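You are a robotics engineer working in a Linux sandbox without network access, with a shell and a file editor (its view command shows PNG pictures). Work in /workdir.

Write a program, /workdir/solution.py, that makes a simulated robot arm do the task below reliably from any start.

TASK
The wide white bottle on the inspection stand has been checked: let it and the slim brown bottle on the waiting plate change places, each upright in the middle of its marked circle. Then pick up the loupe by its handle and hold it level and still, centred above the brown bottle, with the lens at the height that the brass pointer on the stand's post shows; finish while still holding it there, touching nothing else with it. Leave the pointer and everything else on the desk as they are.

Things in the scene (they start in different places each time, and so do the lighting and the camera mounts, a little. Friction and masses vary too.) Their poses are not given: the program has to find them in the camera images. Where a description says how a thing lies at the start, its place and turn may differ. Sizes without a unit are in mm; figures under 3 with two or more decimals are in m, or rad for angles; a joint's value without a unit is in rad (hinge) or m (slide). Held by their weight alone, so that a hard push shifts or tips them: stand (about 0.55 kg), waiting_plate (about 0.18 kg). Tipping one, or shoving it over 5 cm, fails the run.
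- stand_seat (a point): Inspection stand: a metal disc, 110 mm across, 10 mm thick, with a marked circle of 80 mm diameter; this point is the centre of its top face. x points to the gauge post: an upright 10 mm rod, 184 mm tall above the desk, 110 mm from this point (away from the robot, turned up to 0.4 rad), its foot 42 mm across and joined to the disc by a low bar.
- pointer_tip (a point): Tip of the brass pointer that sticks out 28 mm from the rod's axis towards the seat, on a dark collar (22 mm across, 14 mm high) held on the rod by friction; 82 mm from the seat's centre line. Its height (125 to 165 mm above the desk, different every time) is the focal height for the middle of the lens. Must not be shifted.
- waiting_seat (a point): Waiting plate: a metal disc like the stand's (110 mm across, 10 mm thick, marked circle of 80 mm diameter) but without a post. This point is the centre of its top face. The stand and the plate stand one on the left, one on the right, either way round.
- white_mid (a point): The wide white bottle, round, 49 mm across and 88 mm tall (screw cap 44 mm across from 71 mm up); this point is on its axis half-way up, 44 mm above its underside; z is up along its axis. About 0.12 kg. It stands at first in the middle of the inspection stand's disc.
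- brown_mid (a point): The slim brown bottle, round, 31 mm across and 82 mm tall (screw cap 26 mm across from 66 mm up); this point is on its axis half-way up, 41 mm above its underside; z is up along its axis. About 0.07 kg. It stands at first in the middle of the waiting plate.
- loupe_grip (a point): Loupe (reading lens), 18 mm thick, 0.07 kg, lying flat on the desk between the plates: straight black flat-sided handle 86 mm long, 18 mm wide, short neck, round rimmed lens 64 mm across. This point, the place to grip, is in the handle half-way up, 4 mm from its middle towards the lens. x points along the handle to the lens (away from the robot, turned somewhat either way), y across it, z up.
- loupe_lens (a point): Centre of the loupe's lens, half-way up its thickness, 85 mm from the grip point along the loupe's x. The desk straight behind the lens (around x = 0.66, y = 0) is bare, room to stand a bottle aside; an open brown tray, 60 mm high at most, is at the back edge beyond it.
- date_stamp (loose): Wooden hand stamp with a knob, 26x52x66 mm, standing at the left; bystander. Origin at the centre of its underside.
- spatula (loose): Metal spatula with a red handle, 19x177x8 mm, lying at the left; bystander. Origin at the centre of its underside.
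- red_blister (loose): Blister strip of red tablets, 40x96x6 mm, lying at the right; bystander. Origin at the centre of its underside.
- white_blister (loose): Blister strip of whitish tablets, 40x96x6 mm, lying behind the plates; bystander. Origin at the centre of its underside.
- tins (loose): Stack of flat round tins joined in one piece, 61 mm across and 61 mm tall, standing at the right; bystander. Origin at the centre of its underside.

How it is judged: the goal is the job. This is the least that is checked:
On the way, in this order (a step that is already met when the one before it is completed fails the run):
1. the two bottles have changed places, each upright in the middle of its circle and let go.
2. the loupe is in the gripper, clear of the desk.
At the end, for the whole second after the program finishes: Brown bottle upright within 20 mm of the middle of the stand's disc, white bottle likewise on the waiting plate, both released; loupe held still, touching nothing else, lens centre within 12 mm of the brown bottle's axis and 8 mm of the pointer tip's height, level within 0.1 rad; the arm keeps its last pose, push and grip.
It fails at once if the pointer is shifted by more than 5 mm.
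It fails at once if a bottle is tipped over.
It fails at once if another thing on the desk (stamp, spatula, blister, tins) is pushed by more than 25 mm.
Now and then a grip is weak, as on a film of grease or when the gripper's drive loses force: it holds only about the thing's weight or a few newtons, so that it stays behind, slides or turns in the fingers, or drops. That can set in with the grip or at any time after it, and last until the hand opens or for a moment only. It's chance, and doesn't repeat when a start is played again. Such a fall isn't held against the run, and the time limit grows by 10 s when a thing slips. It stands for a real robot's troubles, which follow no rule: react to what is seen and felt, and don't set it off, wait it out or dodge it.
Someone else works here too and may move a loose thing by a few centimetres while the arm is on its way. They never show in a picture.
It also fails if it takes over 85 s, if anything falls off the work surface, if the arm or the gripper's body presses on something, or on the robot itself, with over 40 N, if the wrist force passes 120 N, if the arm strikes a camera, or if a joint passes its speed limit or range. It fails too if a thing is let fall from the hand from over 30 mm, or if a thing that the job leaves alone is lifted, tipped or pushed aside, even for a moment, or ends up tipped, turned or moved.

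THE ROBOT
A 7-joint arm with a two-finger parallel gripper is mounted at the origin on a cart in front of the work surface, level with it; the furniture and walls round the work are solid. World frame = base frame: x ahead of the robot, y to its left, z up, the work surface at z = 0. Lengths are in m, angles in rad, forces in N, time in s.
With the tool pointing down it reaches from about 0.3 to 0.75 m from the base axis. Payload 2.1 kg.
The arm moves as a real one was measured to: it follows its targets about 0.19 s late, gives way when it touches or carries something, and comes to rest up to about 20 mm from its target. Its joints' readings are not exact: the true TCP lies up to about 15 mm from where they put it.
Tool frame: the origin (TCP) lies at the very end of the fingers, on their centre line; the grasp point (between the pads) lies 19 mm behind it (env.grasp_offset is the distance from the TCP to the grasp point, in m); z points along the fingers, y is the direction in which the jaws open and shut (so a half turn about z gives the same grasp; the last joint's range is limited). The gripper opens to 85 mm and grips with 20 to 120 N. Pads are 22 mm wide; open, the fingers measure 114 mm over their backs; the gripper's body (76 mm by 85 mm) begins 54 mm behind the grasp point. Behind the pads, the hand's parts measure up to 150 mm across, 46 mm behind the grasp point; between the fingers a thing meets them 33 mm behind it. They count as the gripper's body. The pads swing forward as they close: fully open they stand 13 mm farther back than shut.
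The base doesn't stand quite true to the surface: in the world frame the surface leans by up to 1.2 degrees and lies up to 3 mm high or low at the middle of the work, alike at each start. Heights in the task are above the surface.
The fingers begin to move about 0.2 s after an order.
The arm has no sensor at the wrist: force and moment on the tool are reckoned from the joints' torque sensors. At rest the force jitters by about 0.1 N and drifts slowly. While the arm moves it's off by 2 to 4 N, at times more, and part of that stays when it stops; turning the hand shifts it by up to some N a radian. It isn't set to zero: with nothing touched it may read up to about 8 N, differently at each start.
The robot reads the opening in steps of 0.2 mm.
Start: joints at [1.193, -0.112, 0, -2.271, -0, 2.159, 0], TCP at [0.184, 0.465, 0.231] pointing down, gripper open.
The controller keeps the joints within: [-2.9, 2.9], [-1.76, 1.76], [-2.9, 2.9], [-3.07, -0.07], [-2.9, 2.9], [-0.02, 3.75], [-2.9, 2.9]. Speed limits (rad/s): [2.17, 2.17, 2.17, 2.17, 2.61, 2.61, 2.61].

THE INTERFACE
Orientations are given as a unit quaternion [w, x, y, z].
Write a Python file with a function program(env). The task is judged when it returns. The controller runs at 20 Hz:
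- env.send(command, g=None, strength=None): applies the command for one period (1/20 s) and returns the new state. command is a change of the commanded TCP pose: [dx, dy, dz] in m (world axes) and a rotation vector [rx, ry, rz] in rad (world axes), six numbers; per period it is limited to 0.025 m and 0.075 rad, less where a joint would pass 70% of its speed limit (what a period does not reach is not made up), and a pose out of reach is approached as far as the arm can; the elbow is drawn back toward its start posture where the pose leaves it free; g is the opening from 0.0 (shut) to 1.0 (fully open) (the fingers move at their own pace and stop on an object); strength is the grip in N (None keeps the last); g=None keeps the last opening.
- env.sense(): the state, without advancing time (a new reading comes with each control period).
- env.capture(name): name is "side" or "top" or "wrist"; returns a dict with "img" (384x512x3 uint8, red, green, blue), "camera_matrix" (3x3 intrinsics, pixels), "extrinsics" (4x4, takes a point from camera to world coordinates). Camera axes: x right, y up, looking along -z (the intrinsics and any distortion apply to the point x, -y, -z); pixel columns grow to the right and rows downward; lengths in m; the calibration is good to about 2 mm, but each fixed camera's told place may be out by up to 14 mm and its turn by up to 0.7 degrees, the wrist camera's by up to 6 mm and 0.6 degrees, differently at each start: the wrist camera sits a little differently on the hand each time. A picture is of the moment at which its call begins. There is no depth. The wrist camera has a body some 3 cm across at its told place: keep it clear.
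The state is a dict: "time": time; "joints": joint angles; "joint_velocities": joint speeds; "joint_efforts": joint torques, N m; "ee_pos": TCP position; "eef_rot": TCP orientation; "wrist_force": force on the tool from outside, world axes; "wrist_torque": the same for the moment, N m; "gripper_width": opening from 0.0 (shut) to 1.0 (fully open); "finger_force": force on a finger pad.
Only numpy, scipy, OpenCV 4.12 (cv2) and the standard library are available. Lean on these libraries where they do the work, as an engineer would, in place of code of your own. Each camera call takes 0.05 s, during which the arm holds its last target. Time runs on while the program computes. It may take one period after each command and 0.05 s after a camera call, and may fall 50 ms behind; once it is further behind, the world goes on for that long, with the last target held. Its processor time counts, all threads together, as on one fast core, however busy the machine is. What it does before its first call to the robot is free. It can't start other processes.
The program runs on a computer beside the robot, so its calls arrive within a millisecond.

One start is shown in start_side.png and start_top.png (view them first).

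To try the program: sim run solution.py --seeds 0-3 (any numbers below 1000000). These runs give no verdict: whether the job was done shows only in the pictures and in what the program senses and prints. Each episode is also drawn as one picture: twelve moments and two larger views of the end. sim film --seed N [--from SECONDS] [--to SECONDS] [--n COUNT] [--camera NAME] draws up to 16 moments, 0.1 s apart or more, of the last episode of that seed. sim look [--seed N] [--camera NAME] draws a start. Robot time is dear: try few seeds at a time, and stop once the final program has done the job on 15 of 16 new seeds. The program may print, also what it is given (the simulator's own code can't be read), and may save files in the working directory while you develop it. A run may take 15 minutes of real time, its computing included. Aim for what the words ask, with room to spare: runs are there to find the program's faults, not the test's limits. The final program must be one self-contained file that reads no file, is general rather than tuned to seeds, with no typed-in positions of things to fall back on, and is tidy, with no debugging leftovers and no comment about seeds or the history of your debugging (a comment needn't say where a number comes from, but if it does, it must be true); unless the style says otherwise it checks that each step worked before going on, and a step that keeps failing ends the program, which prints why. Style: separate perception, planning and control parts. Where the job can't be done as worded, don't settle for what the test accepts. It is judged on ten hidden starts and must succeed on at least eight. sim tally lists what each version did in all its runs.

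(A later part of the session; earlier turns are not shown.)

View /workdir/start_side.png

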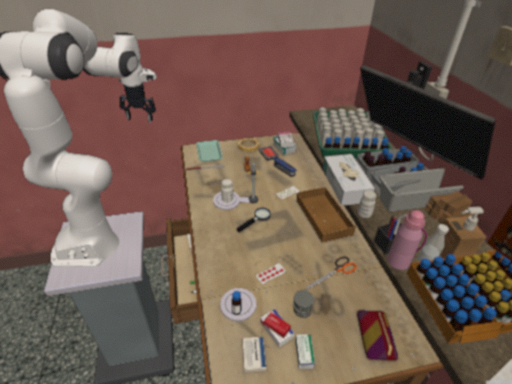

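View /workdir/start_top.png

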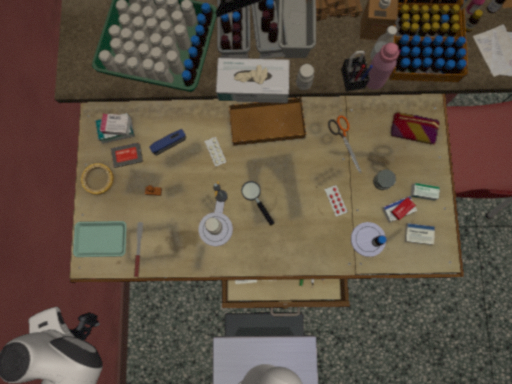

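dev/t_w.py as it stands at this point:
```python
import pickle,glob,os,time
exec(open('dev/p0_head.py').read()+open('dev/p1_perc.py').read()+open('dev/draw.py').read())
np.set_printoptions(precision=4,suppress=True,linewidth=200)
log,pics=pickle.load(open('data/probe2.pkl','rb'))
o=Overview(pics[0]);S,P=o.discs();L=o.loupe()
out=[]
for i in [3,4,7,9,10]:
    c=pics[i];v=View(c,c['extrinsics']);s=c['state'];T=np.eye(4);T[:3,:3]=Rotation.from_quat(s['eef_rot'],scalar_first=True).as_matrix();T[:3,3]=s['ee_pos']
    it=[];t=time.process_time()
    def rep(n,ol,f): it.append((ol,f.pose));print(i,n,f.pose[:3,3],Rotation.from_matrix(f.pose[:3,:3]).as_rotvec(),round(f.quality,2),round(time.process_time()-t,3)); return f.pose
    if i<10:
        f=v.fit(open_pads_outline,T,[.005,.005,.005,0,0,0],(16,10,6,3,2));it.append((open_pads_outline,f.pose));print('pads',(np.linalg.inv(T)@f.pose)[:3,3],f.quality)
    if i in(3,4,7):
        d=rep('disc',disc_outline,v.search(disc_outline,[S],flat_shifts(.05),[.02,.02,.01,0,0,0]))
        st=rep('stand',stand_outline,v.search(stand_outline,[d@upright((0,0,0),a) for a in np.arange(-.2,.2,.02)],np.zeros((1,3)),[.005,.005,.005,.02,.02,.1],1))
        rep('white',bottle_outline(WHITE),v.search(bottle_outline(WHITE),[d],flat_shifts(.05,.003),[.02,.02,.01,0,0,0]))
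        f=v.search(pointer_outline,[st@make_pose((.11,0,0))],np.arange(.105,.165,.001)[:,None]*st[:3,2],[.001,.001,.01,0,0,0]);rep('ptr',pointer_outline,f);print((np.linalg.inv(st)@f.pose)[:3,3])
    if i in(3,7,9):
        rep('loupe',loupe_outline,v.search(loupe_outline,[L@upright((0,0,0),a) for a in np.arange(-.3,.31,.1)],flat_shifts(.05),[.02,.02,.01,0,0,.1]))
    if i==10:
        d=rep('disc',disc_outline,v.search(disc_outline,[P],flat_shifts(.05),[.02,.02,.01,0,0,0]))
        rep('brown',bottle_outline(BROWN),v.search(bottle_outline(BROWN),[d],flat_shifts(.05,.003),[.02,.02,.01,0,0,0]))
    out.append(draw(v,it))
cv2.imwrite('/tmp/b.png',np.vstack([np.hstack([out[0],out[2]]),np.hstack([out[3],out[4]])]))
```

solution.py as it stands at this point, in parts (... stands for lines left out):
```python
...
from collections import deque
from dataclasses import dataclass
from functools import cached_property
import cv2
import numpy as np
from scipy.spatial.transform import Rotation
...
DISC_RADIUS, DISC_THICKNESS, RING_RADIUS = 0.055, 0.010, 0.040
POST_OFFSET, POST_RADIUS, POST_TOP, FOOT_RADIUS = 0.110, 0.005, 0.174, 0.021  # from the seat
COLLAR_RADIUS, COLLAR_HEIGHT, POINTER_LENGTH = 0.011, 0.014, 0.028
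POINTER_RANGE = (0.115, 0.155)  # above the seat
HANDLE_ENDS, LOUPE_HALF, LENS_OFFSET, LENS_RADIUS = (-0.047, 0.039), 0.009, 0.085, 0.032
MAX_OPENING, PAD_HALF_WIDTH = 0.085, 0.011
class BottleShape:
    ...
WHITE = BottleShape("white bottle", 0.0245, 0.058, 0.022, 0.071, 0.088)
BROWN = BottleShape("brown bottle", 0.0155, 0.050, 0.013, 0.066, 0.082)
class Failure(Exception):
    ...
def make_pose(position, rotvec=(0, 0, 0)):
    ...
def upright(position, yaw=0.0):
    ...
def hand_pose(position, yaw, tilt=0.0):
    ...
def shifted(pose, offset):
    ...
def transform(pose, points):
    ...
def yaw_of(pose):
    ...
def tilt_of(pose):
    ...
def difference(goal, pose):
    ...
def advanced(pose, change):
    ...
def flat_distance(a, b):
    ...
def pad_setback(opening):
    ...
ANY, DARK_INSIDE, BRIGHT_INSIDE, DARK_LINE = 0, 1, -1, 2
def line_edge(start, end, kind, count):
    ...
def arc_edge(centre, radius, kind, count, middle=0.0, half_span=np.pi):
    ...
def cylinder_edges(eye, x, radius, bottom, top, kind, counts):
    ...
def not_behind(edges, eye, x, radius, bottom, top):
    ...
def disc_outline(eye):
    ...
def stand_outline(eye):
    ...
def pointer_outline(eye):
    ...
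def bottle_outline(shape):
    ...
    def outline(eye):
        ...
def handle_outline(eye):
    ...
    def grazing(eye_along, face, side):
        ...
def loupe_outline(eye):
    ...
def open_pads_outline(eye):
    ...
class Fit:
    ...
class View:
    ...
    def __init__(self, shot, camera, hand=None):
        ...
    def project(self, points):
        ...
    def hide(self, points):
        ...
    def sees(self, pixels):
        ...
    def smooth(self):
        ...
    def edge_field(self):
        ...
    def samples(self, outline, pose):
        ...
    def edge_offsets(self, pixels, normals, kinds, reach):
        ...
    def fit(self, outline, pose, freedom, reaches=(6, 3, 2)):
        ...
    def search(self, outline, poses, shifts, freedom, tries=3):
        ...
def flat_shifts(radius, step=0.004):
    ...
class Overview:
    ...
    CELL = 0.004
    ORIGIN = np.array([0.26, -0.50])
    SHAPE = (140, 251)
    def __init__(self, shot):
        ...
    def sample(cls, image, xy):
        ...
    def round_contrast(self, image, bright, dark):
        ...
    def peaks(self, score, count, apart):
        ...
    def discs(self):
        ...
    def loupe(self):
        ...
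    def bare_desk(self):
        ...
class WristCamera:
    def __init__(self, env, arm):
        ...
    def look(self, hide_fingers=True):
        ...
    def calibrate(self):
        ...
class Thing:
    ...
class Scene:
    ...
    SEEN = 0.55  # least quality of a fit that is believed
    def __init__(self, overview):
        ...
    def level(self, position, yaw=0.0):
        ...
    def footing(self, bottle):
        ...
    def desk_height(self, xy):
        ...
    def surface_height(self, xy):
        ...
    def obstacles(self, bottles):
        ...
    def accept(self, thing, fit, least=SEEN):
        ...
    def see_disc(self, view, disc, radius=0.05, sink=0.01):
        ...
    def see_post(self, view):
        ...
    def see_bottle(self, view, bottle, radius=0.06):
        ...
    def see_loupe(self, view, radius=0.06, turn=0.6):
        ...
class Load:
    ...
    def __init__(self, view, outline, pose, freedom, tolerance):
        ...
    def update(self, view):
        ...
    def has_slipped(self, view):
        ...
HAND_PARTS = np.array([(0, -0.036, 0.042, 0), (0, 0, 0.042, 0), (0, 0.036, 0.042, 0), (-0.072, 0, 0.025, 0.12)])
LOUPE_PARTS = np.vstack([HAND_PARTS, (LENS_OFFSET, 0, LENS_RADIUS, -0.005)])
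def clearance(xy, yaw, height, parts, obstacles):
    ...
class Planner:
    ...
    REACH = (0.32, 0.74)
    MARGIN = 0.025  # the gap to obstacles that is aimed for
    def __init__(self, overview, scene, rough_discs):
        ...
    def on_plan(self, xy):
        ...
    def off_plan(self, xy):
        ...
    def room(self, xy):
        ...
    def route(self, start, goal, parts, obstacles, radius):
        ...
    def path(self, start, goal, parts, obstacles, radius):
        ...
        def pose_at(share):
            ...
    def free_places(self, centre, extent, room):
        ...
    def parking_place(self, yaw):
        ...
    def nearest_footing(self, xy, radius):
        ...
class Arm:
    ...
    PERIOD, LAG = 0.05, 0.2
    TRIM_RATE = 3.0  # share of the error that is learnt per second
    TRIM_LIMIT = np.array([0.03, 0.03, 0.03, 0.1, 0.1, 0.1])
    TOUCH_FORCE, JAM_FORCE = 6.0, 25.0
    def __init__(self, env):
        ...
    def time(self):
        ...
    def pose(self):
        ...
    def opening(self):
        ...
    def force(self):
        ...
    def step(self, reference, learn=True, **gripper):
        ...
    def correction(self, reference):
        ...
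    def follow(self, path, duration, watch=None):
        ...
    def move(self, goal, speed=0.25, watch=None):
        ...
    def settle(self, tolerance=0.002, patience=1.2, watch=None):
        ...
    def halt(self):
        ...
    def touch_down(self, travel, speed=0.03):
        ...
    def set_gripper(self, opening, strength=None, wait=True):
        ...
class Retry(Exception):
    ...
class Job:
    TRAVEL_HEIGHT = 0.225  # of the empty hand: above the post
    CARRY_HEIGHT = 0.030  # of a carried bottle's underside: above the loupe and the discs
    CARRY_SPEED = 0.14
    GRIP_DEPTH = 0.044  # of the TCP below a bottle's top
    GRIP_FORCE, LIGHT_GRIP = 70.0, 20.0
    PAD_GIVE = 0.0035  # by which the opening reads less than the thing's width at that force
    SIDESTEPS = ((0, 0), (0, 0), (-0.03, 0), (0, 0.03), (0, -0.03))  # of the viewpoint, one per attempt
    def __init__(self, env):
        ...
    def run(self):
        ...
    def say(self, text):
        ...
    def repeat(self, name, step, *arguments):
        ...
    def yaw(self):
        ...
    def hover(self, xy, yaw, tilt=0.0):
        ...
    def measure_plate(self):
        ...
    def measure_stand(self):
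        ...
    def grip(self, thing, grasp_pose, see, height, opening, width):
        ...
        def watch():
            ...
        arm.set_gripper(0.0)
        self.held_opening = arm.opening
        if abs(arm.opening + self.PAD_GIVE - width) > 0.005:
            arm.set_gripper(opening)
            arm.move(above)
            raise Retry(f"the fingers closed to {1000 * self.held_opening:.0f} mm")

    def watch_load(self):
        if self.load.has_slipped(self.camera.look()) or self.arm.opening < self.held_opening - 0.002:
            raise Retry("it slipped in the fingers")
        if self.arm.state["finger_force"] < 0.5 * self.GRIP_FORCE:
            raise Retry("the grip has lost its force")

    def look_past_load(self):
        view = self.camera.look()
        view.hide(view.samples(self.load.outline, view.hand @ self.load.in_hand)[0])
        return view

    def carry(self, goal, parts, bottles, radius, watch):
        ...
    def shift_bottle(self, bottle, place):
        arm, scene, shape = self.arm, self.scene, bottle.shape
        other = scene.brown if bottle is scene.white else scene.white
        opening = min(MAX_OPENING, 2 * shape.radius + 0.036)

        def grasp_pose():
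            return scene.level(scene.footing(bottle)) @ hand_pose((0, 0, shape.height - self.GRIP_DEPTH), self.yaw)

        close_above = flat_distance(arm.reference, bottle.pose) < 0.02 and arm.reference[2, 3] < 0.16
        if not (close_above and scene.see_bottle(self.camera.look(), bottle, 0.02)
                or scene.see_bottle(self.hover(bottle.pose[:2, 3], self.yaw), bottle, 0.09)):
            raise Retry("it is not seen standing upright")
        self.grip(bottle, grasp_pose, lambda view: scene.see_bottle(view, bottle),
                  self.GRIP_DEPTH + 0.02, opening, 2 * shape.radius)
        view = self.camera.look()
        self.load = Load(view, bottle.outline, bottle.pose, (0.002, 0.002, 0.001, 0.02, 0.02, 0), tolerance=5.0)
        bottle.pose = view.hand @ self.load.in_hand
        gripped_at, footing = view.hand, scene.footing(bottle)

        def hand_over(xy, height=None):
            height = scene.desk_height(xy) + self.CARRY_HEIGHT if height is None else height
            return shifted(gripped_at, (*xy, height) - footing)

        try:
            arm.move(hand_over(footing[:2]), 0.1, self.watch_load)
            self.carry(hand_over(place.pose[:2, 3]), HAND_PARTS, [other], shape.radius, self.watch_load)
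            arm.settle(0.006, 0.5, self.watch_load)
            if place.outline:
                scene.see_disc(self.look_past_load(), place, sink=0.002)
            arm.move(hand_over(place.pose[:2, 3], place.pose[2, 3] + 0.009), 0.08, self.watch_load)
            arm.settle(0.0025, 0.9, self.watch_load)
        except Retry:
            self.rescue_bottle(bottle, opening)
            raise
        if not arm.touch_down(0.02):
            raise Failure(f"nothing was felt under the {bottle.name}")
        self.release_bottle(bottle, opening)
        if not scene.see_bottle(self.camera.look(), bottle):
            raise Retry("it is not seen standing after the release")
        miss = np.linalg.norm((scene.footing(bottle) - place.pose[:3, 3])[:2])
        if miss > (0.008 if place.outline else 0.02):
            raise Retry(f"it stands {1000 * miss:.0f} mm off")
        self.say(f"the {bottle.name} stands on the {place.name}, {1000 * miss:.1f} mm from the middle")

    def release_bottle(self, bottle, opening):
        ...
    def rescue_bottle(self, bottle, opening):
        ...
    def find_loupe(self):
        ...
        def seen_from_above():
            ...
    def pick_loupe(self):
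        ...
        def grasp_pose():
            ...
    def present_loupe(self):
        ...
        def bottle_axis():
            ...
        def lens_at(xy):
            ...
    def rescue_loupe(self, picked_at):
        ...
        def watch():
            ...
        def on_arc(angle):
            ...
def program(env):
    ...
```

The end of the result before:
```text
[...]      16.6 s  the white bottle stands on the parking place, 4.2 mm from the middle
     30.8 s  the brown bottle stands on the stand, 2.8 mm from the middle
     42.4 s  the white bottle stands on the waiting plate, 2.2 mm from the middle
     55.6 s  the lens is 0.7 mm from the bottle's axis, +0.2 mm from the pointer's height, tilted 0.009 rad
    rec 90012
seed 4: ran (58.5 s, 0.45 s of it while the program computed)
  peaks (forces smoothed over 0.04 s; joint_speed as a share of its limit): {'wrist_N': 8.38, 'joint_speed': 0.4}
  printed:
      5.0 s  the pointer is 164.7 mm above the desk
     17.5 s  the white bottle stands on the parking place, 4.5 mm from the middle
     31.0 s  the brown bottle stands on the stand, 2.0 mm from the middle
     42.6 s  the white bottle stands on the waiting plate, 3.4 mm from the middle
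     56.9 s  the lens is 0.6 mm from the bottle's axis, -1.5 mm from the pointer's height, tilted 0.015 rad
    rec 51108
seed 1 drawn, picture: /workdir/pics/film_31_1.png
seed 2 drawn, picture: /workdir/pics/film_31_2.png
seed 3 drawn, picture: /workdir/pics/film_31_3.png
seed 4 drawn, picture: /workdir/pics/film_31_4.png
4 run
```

```bash
cd /workdir; cat > dev/valid.py <<'E'
exec(open('dev/lib.py').read())
def ring(eye):
    return np.vstack([arc_edge((0,0,.008),.030,DARK_LINE,40)])
def lensol(eye):
    e=loupe_outline(eye+(.085,0,0)).copy();e[:,0]-=.085;return e[e[:,0]>-.034]
def cap(eye): return bottle_outline(BROWN)(eye)
I=[]
for k in sys.argv[1:]:
    R=load(k);S=R['scene'];X=R['extra'];s=X['end']
    hand=make_pose(s['ee_pos'],Rotation.from_quat(s['eef_rot'],scalar_first=True).as_rotvec());lens=hand@S['load']@make_pose((.085,0,0))
    st=upright(S['stand'][:3,3],yaw_of(S['stand']));rel=np.linalg.inv(S['stand'])@lens;B=(np.linalg.inv(S['stand'])@S['brown']@make_pose((0,0,.041)))[:3,3]
    row=[];txt=f'{k} '
    for name in('side','top'):
        shot=dict(X[name][0],img=np.uint8(np.mean([c['img'] for c in X[name]],0))) if name=='side' else X[name]
        v0=View(X[name+'0'],X[name+'0']['extrinsics']);v=View(shot,shot['extrinsics'])
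        def so(eye): return np.vstack([arc_edge((0,0,0),.055,BRIGHT_INSIDE,50),cylinder_edges(eye,.11,.021,-.01,.002,DARK_INSIDE,(8,1,8))])
        st0=st.copy();st0[2,3]=.01
        f=v0.search(so,[st0],flat_shifts(.04,.003),(.02,.02,0,0,0,.02));f=v0.fit(so,f.pose,(.02,.02,0,0,0,.02),(2,2));st1=f.pose
        want=st1@make_pose((B[0],B[1],S['h']));ptr=st1@make_pose((.11,0,S['h']))
        eye=v.camera[:3,3]
        g=v.fit(lensol,want,(.01,0,.01,0,0,0) if name=='side' else (.01,.01,0,0,0,0),(3,2,2))
        txt+=f"{name} lens-want {(np.linalg.inv(want)@g.pose)[:3,3]*1e3} q{g.quality:.2f} "
        sc=7;im=draw(v,[(so,st1),(lensol,want),(pointer_outline,ptr)],sc);c=np.int32(v.project(transform(st1,(.03,0,.08)))*sc);row.append(im[c[1]-250:c[1]+250,c[0]-250:c[0]+250])
    print(txt);I+=row
sheet(I)
E
python3 dev/valid.py 15512 46482 90012 51108; python3 - <<'E'
exec(open('dev/lib.py').read())
B=load(46482);steps(B,24.5,29.5,2);steps(B,32,35,2);listing(B,25,29.9)
A=load(15512)
L=[r for r in A['views'] if r['by']=='look_past_load']
W=[r for r in B['views'] if r['by']=='watch_load' and r['t']<29.9]
sheet([tile(r) for r in W[-3:]]+[tile(at(B,29.9)),tile(at(A,51)),tile(at(A,53)),tile(A['views'][-1]),tile(L[-1])],4,'/tmp/b.png');listing(A,55,56)
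E
```

View /tmp/a.png

View /tmp/b.png

```text
15512 side lens-want [ 6.   0.  -4.3] q0.95 top lens-want [ 3.9 -0.   0. ] q0.72 
46482 side lens-want [-1.9 -0.  -1.9] q0.83 top lens-want [-1.1 -2.8  0. ] q0.36 
90012 side lens-want [ 4.5  0.  -3.2] q1.00 top lens-want [7.5 3.7 0. ] q0.70 
51108 side lens-want [-2.2  0.  -2.3] q0.93 top lens-want [-2.1 -2.5  0. ] q0.50 
24.51 [ 547.3 -179.1   74.5] [ 24.9 -21.1  -0.1  14.3  21.2   0.1] [-5.9  2.2  8.9] [-2.1 -3.6 -5.9] 27.6 68.8
24.71 [ 526.1 -160.4   74.7] [ 23.5 -28.3  -0.1  16.1  26.8  -0.8] [-5.9  2.2  8.9] [-2.3 -3.8 -5.3] 27.6 68.8
24.91 [ 506.3 -133.4   74.5] [ 11.5 -36.2  -0.3  16.4  29.8  -1.5] [-5.9  2.2  8.9] [-1.9 -2.9 -5.4] 27.6 68.8
25.11 [495.8 -97.   76.4] [-10.2 -36.7   1.4  15.6  31.2  -1.9] [-5.9  2.2  8.9] [-3.1 -3.7 -5.7] 27.6 68.8
25.31 [501.  -57.4  79.2] [-23.9 -32.4   4.1  13.2  27.8  -0.8] [-5.9  2.2  8.9] [-1.4 -3.1 -8. ] 27.6 68.8
25.51 [512.6 -21.6  83.3] [-30.8 -31.9   8.1   9.5  16.8  -0.3] [-5.9  2.2  8.9] [-2.3 -3.3 -4.6] 27.6 68.8
25.71 [531.9  12.4  86. ] [-26.8 -33.2  10.7   8.4  -0.   -0.5] [-5.9  2.2  8.9] [-1.7 -2.2 -6.5] 27.6 68.8
25.91 [548.7  47.2  84.4] [-21.  -32.3   8.9  10.3  -6.2  -0.3] [-5.9  2.2  8.9] [-1.3 -3.9 -7.3] 27.6 68.8
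26.11 [560.4  81.2  83.1] [-16.3 -29.2   7.5  12.1  -4.8   0.1] [-5.9  2.2  8.9] [-2.3 -4.3 -5.4] 27.6 68.8
26.31 [567.9 112.3  82.9] [-12.5 -24.8   7.2  13.4  -3.9   0.6] [-5.9  2.2  8.9] [-2.7 -3.8 -8.2] 27.6 68.8
26.51 [572.  138.8  82.8] [-10.1 -19.2   7.1  14.2  -3.    1. ] [-5.9  2.2  8.9] [-1.6 -3.9 -7. ] 27.4 69.1
26.66 [573.6 154.7  82.7] [ 1.  10.1 -0.   0.6 -0.   0.5] [-5.9  2.2  8.9] [-2.  -0.9 -5.8] 29.7 5.6
26.76 [573.4 156.3  82.9] [ 0.9 11.7  0.2  1.2 -0.3  2.6] [-5.9  2.2  8.9] [-3.2 -4.7 -5.8] 26.6 68.9
26.86 [574.4 153.   83.1] [ 1.8  8.4  0.4  0.9 -0.7 -3. ] [-5.9  2.2  8.9] [-3.3 -3.3 -5.5] 26.6 68.9
27.01 [575.4 149.1  83. ] [ 2.8  4.5  3.2 -0.7 -0.9 -9.2] [-7.7  2.3  8.4] [-2.9 -2.  -6.4] 26.6 68.9
27.11 [575.2 148.5  82.7] [ 2.6  3.9  6.  -1.1 -0.3 -9.9] [-8.4  1.4  8.4] [-3.1 -1.8 -5.7] 26.6 68.9
27.21 [573.5 148.1  81.3] [ 0.9  3.5  7.6 -1.9  2.9 -9.8] [-7.8  0.6  8.4] [-1.8 -1.  -5. ] 26.6 68.9
27.31 [571.1 147.2  79.3] [-1.5  2.6  8.6 -3.4  7.6 -8.8] [-6.1  0.2  8.4] [-3.  -1.1 -4.6] 26.6 68.9
27.41 [569.2 145.5  77.6] [-3.4  0.9  9.9 -5.2 11.5 -6.4] [-4.1  0.9  8.4] [-1.8 -4.6 -3.2] 26.6 68.9
27.51 [568.2 143.8  76.3] [-4.4 -0.8 11.6 -6.  13.6 -4.7] [-2.2  2.   8.4] [-2.8 -1.3 -3.9] 26.6 68.9
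27.61 [569.  143.   75.2] [-3.6 -1.6 13.5 -4.4 10.1 -3.9] [-1.5  2.9  8.4] [-3.2 -2.6 -4.4] 26.6 69.0
27.71 [570.2 143.3  73.3] [-2.4 -1.3 14.6 -2.6  5.4 -3.4] [-1.4  3.2  8.4] [-1.8 -1.7 -4.6] 26.6 68.9
27.81 [570.6 144.4  70.3] [-2.  -0.2 14.5 -1.6  3.7 -2.4] [-1.1  2.7  8.4] [-2.8 -2.3 -4.9] 26.6 68.9
27.91 [570.4 145.2  66.7] [-2.2  0.5 14.  -1.4  4.1 -1.6] [-0.3  2.1  8.4] [-2.  -2.1 -4.9] 26.6 68.9
28.01 [570.5 145.3  63.3] [-2.1  0.7 13.6 -1.2  4.  -0.9] [0.3 1.8 8.4] [-1.2 -1.7 -5.6] 26.6 68.9
28.11 [571.5 145.1  61.2] [-1.1  0.4 14.5 -0.3  1.1 -0.8] [0.1 1.8 8.4] [-2.9 -2.6 -0.7] 26.6 69.3
28.21 [572.3 144.8  61.3] [-0.3  0.2  1.   0.4 -1.3 -1.1] [-0.1  1.8  8.4] [-3.8 -1.7  0.9] 26.6 69.4
28.31 [572.5 144.8  61.5] [-0.1  0.2  1.2  1.  -1.9 -1. ] [-0.1  1.8  8.4] [-3.4 -2.4 -4.8] 26.6 69.0
28.41 [572.5 144.7  61.5] [-0.   0.1  1.2  1.4 -1.9 -0.8] [-0.1  1.8  8.4] [-3.2 -2.3 -4. ] 26.6 69.0
28.51 [572.6 144.5  61.5] [-0.  -0.1  1.2  1.4 -1.9 -0.8] [-0.1  1.8  8.4] [-1.8 -2.9 -4.6] 39.8 0.0
28.61 [572.6 144.4  61.6] [ 0.1 -0.2  1.3  1.4 -2.  -0.8] [-0.1  1.8  8.4] [-1.7 -2.7 -4.6] 54.7 0.0
28.71 [572.6 144.4  61.5] [ 0.  -0.2  1.2  1.3 -1.9 -0.8] [-0.1  1.8  8.4] [-1.1 -3.6 -4.1] 66.8 0.0
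28.81 [572.6 144.4  61.5] [ 0.  -0.2  1.2  1.2 -1.9 -0.8] [-0.1  1.8  8.4] [-0.7 -3.3 -3.5] 66.9 0.0
28.91 [572.6 144.4  61.5] [ 0.  -0.2 -2.1  1.2 -1.8 -0.8] [-0.1  1.9  8.4] [-1.  -2.8 -3.5] 66.9 0.0
29.01 [572.9 144.6  62. ] [  0.3  -0.  -10.9   1.4  -2.8  -0.7] [-0.3  1.8  8.4] [-1.7 -3.1 -4.8] 66.9 0.0
29.11 [574.5 144.9  65.1] [  2.    0.3 -21.4   2.6  -8.2  -0.8] [-0.3  1.8  8.4] [-2.  -4.2 -6. ] 66.9 0.0
29.21 [576.8 145.3  72.6] [  4.3   0.7 -29.    3.8 -14.7  -1. ] [-0.3  1.8  8.4] [-4.4 -3.6 -7. ] 66.9 0.0
29.31 [578.1 145.5  84.9] [  5.5   0.9 -30.6   3.4 -15.7  -1.1] [-0.3  1.8  8.4] [-3.  -1.5 -7.4] 66.9 0.0
29.41 [579.1 145.4 100.6] [  6.6   0.8 -24.7   2.8 -16.8  -1.5] [-0.3  1.8  8.4] [-2.4 -3.4 -6.4] 66.9 0.0
32.16 [573.8 150.   56.9] [ 1.5  0.9  3.   0.8  4.8 -0.1] [1.2 0.1 0.1] [-2.4 -2.4 -5.8] 66.9 0.0
32.36 [573.7 150.1  56.4] [1.4 1.  2.6 0.3 5.  0.1] [ 0.4 -0.6 -1.3] [-2.1 -2.  -4.7] 66.9 0.0
32.56 [573.6 149.1  54.5] [ 1.2 -0.   0.7 -0.   4.5 -1.3] [-0.3 -0.1 -0.9] [-5.  -3.1 -3.9] 66.9 0.0
32.76 [573.2 148.9  53.1] [ 0.8 -0.2 -0.7  0.2  2.1 -1.1] [-0.6  0.2  0.2] [-3.4 -1.8 -3.8] 66.9 0.0
32.91 [572.9 149.5  52.9] [ 0.5  0.4 -0.9  0.1  1.7  0.1] [-0.6  0.2  0.2] [-2.5 -1.8 -3.9] 66.9 0.0
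33.01 [572.8 149.8  52.9] [ 0.5  0.7 -0.9 -0.   1.6  0.8] [-0.6  0.2  0.2] [-2.6 -2.2 -4.2] 66.9 0.0
33.11 [572.8 149.9  52.9] [ 0.5  0.8 -0.9 -0.3  1.5  1. ] [-0.6  0.2  0.2] [-2.7 -2.1 -3.3] 54.0 0.0
33.21 [572.9 149.8  52.9] [ 0.5  0.7 -0.9 -0.6  1.4  1. ] [-0.6  0.2  0.2] [-3.  -2.6 -3.9] 39.0 0.0
33.31 [573.5 149.8  53.7] [ 1.1  0.7 -0.1 -0.4 -0.7  1.1] [-0.6  0.2  0.2] [-2.6 -2.6 -4.2] 27.6 68.9
33.41 [573.1 149.7  53.5] [ 0.8  0.6 -0.3 -0.8 -0.2  1.1] [-0.6  0.2  0.2] [-2.8 -2.  -7.3] 27.6 68.9
33.61 [573.2 149.4  53.5] [ 0.7  0.2 -5.4 -1.1 -0.7  0.7] [-1.1  0.2  0.4] [-3.5 -1.4 -5.2] 29.1 24.3
33.76 [573.2 149.5  53.5] [-0.   0.1 -0.  -0.   0.1  0.2] [-1.1  0.2  0.4] [-3.3 -2.2 -4.6] 29.1 24.0
33.86 [573.2 149.5  53.5] [-0.1  0.2 -0.  -0.2 -0.   0.4] [-1.1  0.2  0.4] [-3.3 -2.1 -4.8] 29.1 24.0
33.96 [573.2 149.6  53.5] [-0.1  0.2 -0.  -0.5 -0.1  0.5] [-1.1  0.2  0.4] [-2.9 -2.7 -5.2] 29.1 24.0
34.11 [573.2 149.5  53.5] [-0.   0.2  3.  -0.8 -0.2  0.6] [-1.1  0.1 -0. ] [-2.3 -2.5 -5.3] 29.1 24.0
34.21 [573.2 149.6  53.4] [-0.   0.2  5.9 -0.9 -0.5  0.7] [-1.1  0.  -0. ] [-2.5 -2.3 -3.9] 29.1 23.9
34.31 [573.5 149.4  53.3] [ 0.3  0.1  8.7 -0.7 -1.9  0.5] [-1.3  0.1 -0. ] [-1.5 -2.3 -2.9] 29.1 24.0
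34.41 [573.7 149.4  52.5] [ 0.5 -0.  10.9 -0.4 -3.1  0.4] [-1.6  0.1 -0. ] [-1.3 -1.6 -3.1] 29.1 24.0
34.51 [574.2 149.6  52. ] [ 1.   0.2 13.5  0.1 -5.2  0.6] [-2.1 -0.  -0. ] [-3.5 -3.9  1. ] 27.7 68.4
34.61 [574.2 149.5  52. ] [ 0.9  0.2  1.  -0.  -5.1  0.5] [-2.1 -0.  -0. ] [-3.6 -3.5  1.1] 27.7 68.4
34.71 [574.3 149.6  52.2] [ 1.   0.2  1.1  0.  -5.4  0.5] [-2.1 -0.  -0. ] [-3.6 -3.2 -2.3] 27.6 68.7
34.81 [574.1 149.5  51.9] [ 0.8  0.1  0.9 -0.1 -4.9  0.5] [-2.1 -0.  -0. ] [-2.9 -3.4 -6.1] 33.6 0.0
34.91 [573.7 149.4  51.5] [ 0.4  0.   0.4 -0.4 -4.   0.6] [-2.1 -0.  -0. ] [-2.6 -4.3 -5.8] 48.3 0.0
25.06 watch_load [ 499.1 -116.2   75.1] brown  [ 497.8 -117.    37.2] 0.93
25.16 watch_load [495.8 -97.   76.4] brown  [494.4 -97.8  38.5] 0.93
25.26 watch_load [497.1 -77.   78. ] brown  [495.8 -77.8  40.2] 0.93
25.36 watch_load [500.9 -57.4  79.1] brown  [499.7 -58.3  41.2] 0.93
25.46 watch_load [505.3 -38.9  80.7] brown  [504.2 -39.9  42.7] 0.93
25.56 watch_load [512.6 -21.6  83.3] brown  [511.9 -22.7  45.3] 0.94
25.66 watch_load [522.   -4.7  85.4] brown  [521.6  -5.8  47.4] 0.93
25.76 watch_load [531.9  12.4  86. ] brown  [531.7  11.3  48.1] 0.93
25.86 watch_load [541.1  29.7  85.4] brown  [541.1  28.6  47.4] 0.93
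25.96 watch_load [548.7  47.2  84.3] brown  [548.8  46.1  46.4] 0.93
26.06 watch_load [555.1  64.4  83.5] brown  [555.1  63.4  45.5] 0.90
26.16 watch_load [560.4  81.2  83. ] brown  [560.4  80.2  45. ] 0.92
26.26 watch_load [564.6  97.2  82.9] brown  [564.6  96.3  44.9] 0.93
26.36 watch_load [567.9 112.3  82.9] brown  [567.9 111.4  44.9] 0.93
26.46 watch_load [570.2 126.2  82.8] brown  [570.2 125.4  44.9] 0.92
26.56 watch_load [572.  138.8  82.8] brown  [572.6 140.5  44.2] 1.00
26.91 rescue_bottle [574.4 153.   83. ] brown  [575.2 154.7  44.2] 0.67
55.06 watch_load [ 522.7 -117.7  134.2] handle [ 523.  -117.5  139.2] 1.00
55.16 watch_load [ 522.5 -117.6  134.3] handle [ 522.7 -117.4  139.3] 1.00
55.26 watch_load [ 521.8 -117.4  135.1] handle [ 522.  -117.2  140.1] 1.00
55.36 watch_load [ 520.6 -117.2  136.7] handle [ 520.8 -116.9  141.7] 1.00
55.46 watch_load [ 519.4 -117.   138.7] handle [ 519.6 -116.7  143.7] 1.00
55.51 look_past_load [ 519.  -116.9  139.6] disc_o [ 616.4 -178.4   17. ] 0.93 brown  [ 618.  -179.8   17. ] 1.00
55.61 watch_load [ 518.3 -117.1  141. ] handle [ 518.5 -116.8  146. ] 1.00
55.71 watch_load [ 517.8 -117.3  141.4] handle [ 517.9 -117.1  146.5] 1.00
55.81 watch_load [ 517.6 -118.1  141.2] handle [ 517.7 -117.8  146.3] 1.00
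55.91 watch_load [ 517.3 -120.5  141.3] handle [ 517.4 -120.2  146.3] 1.00
```

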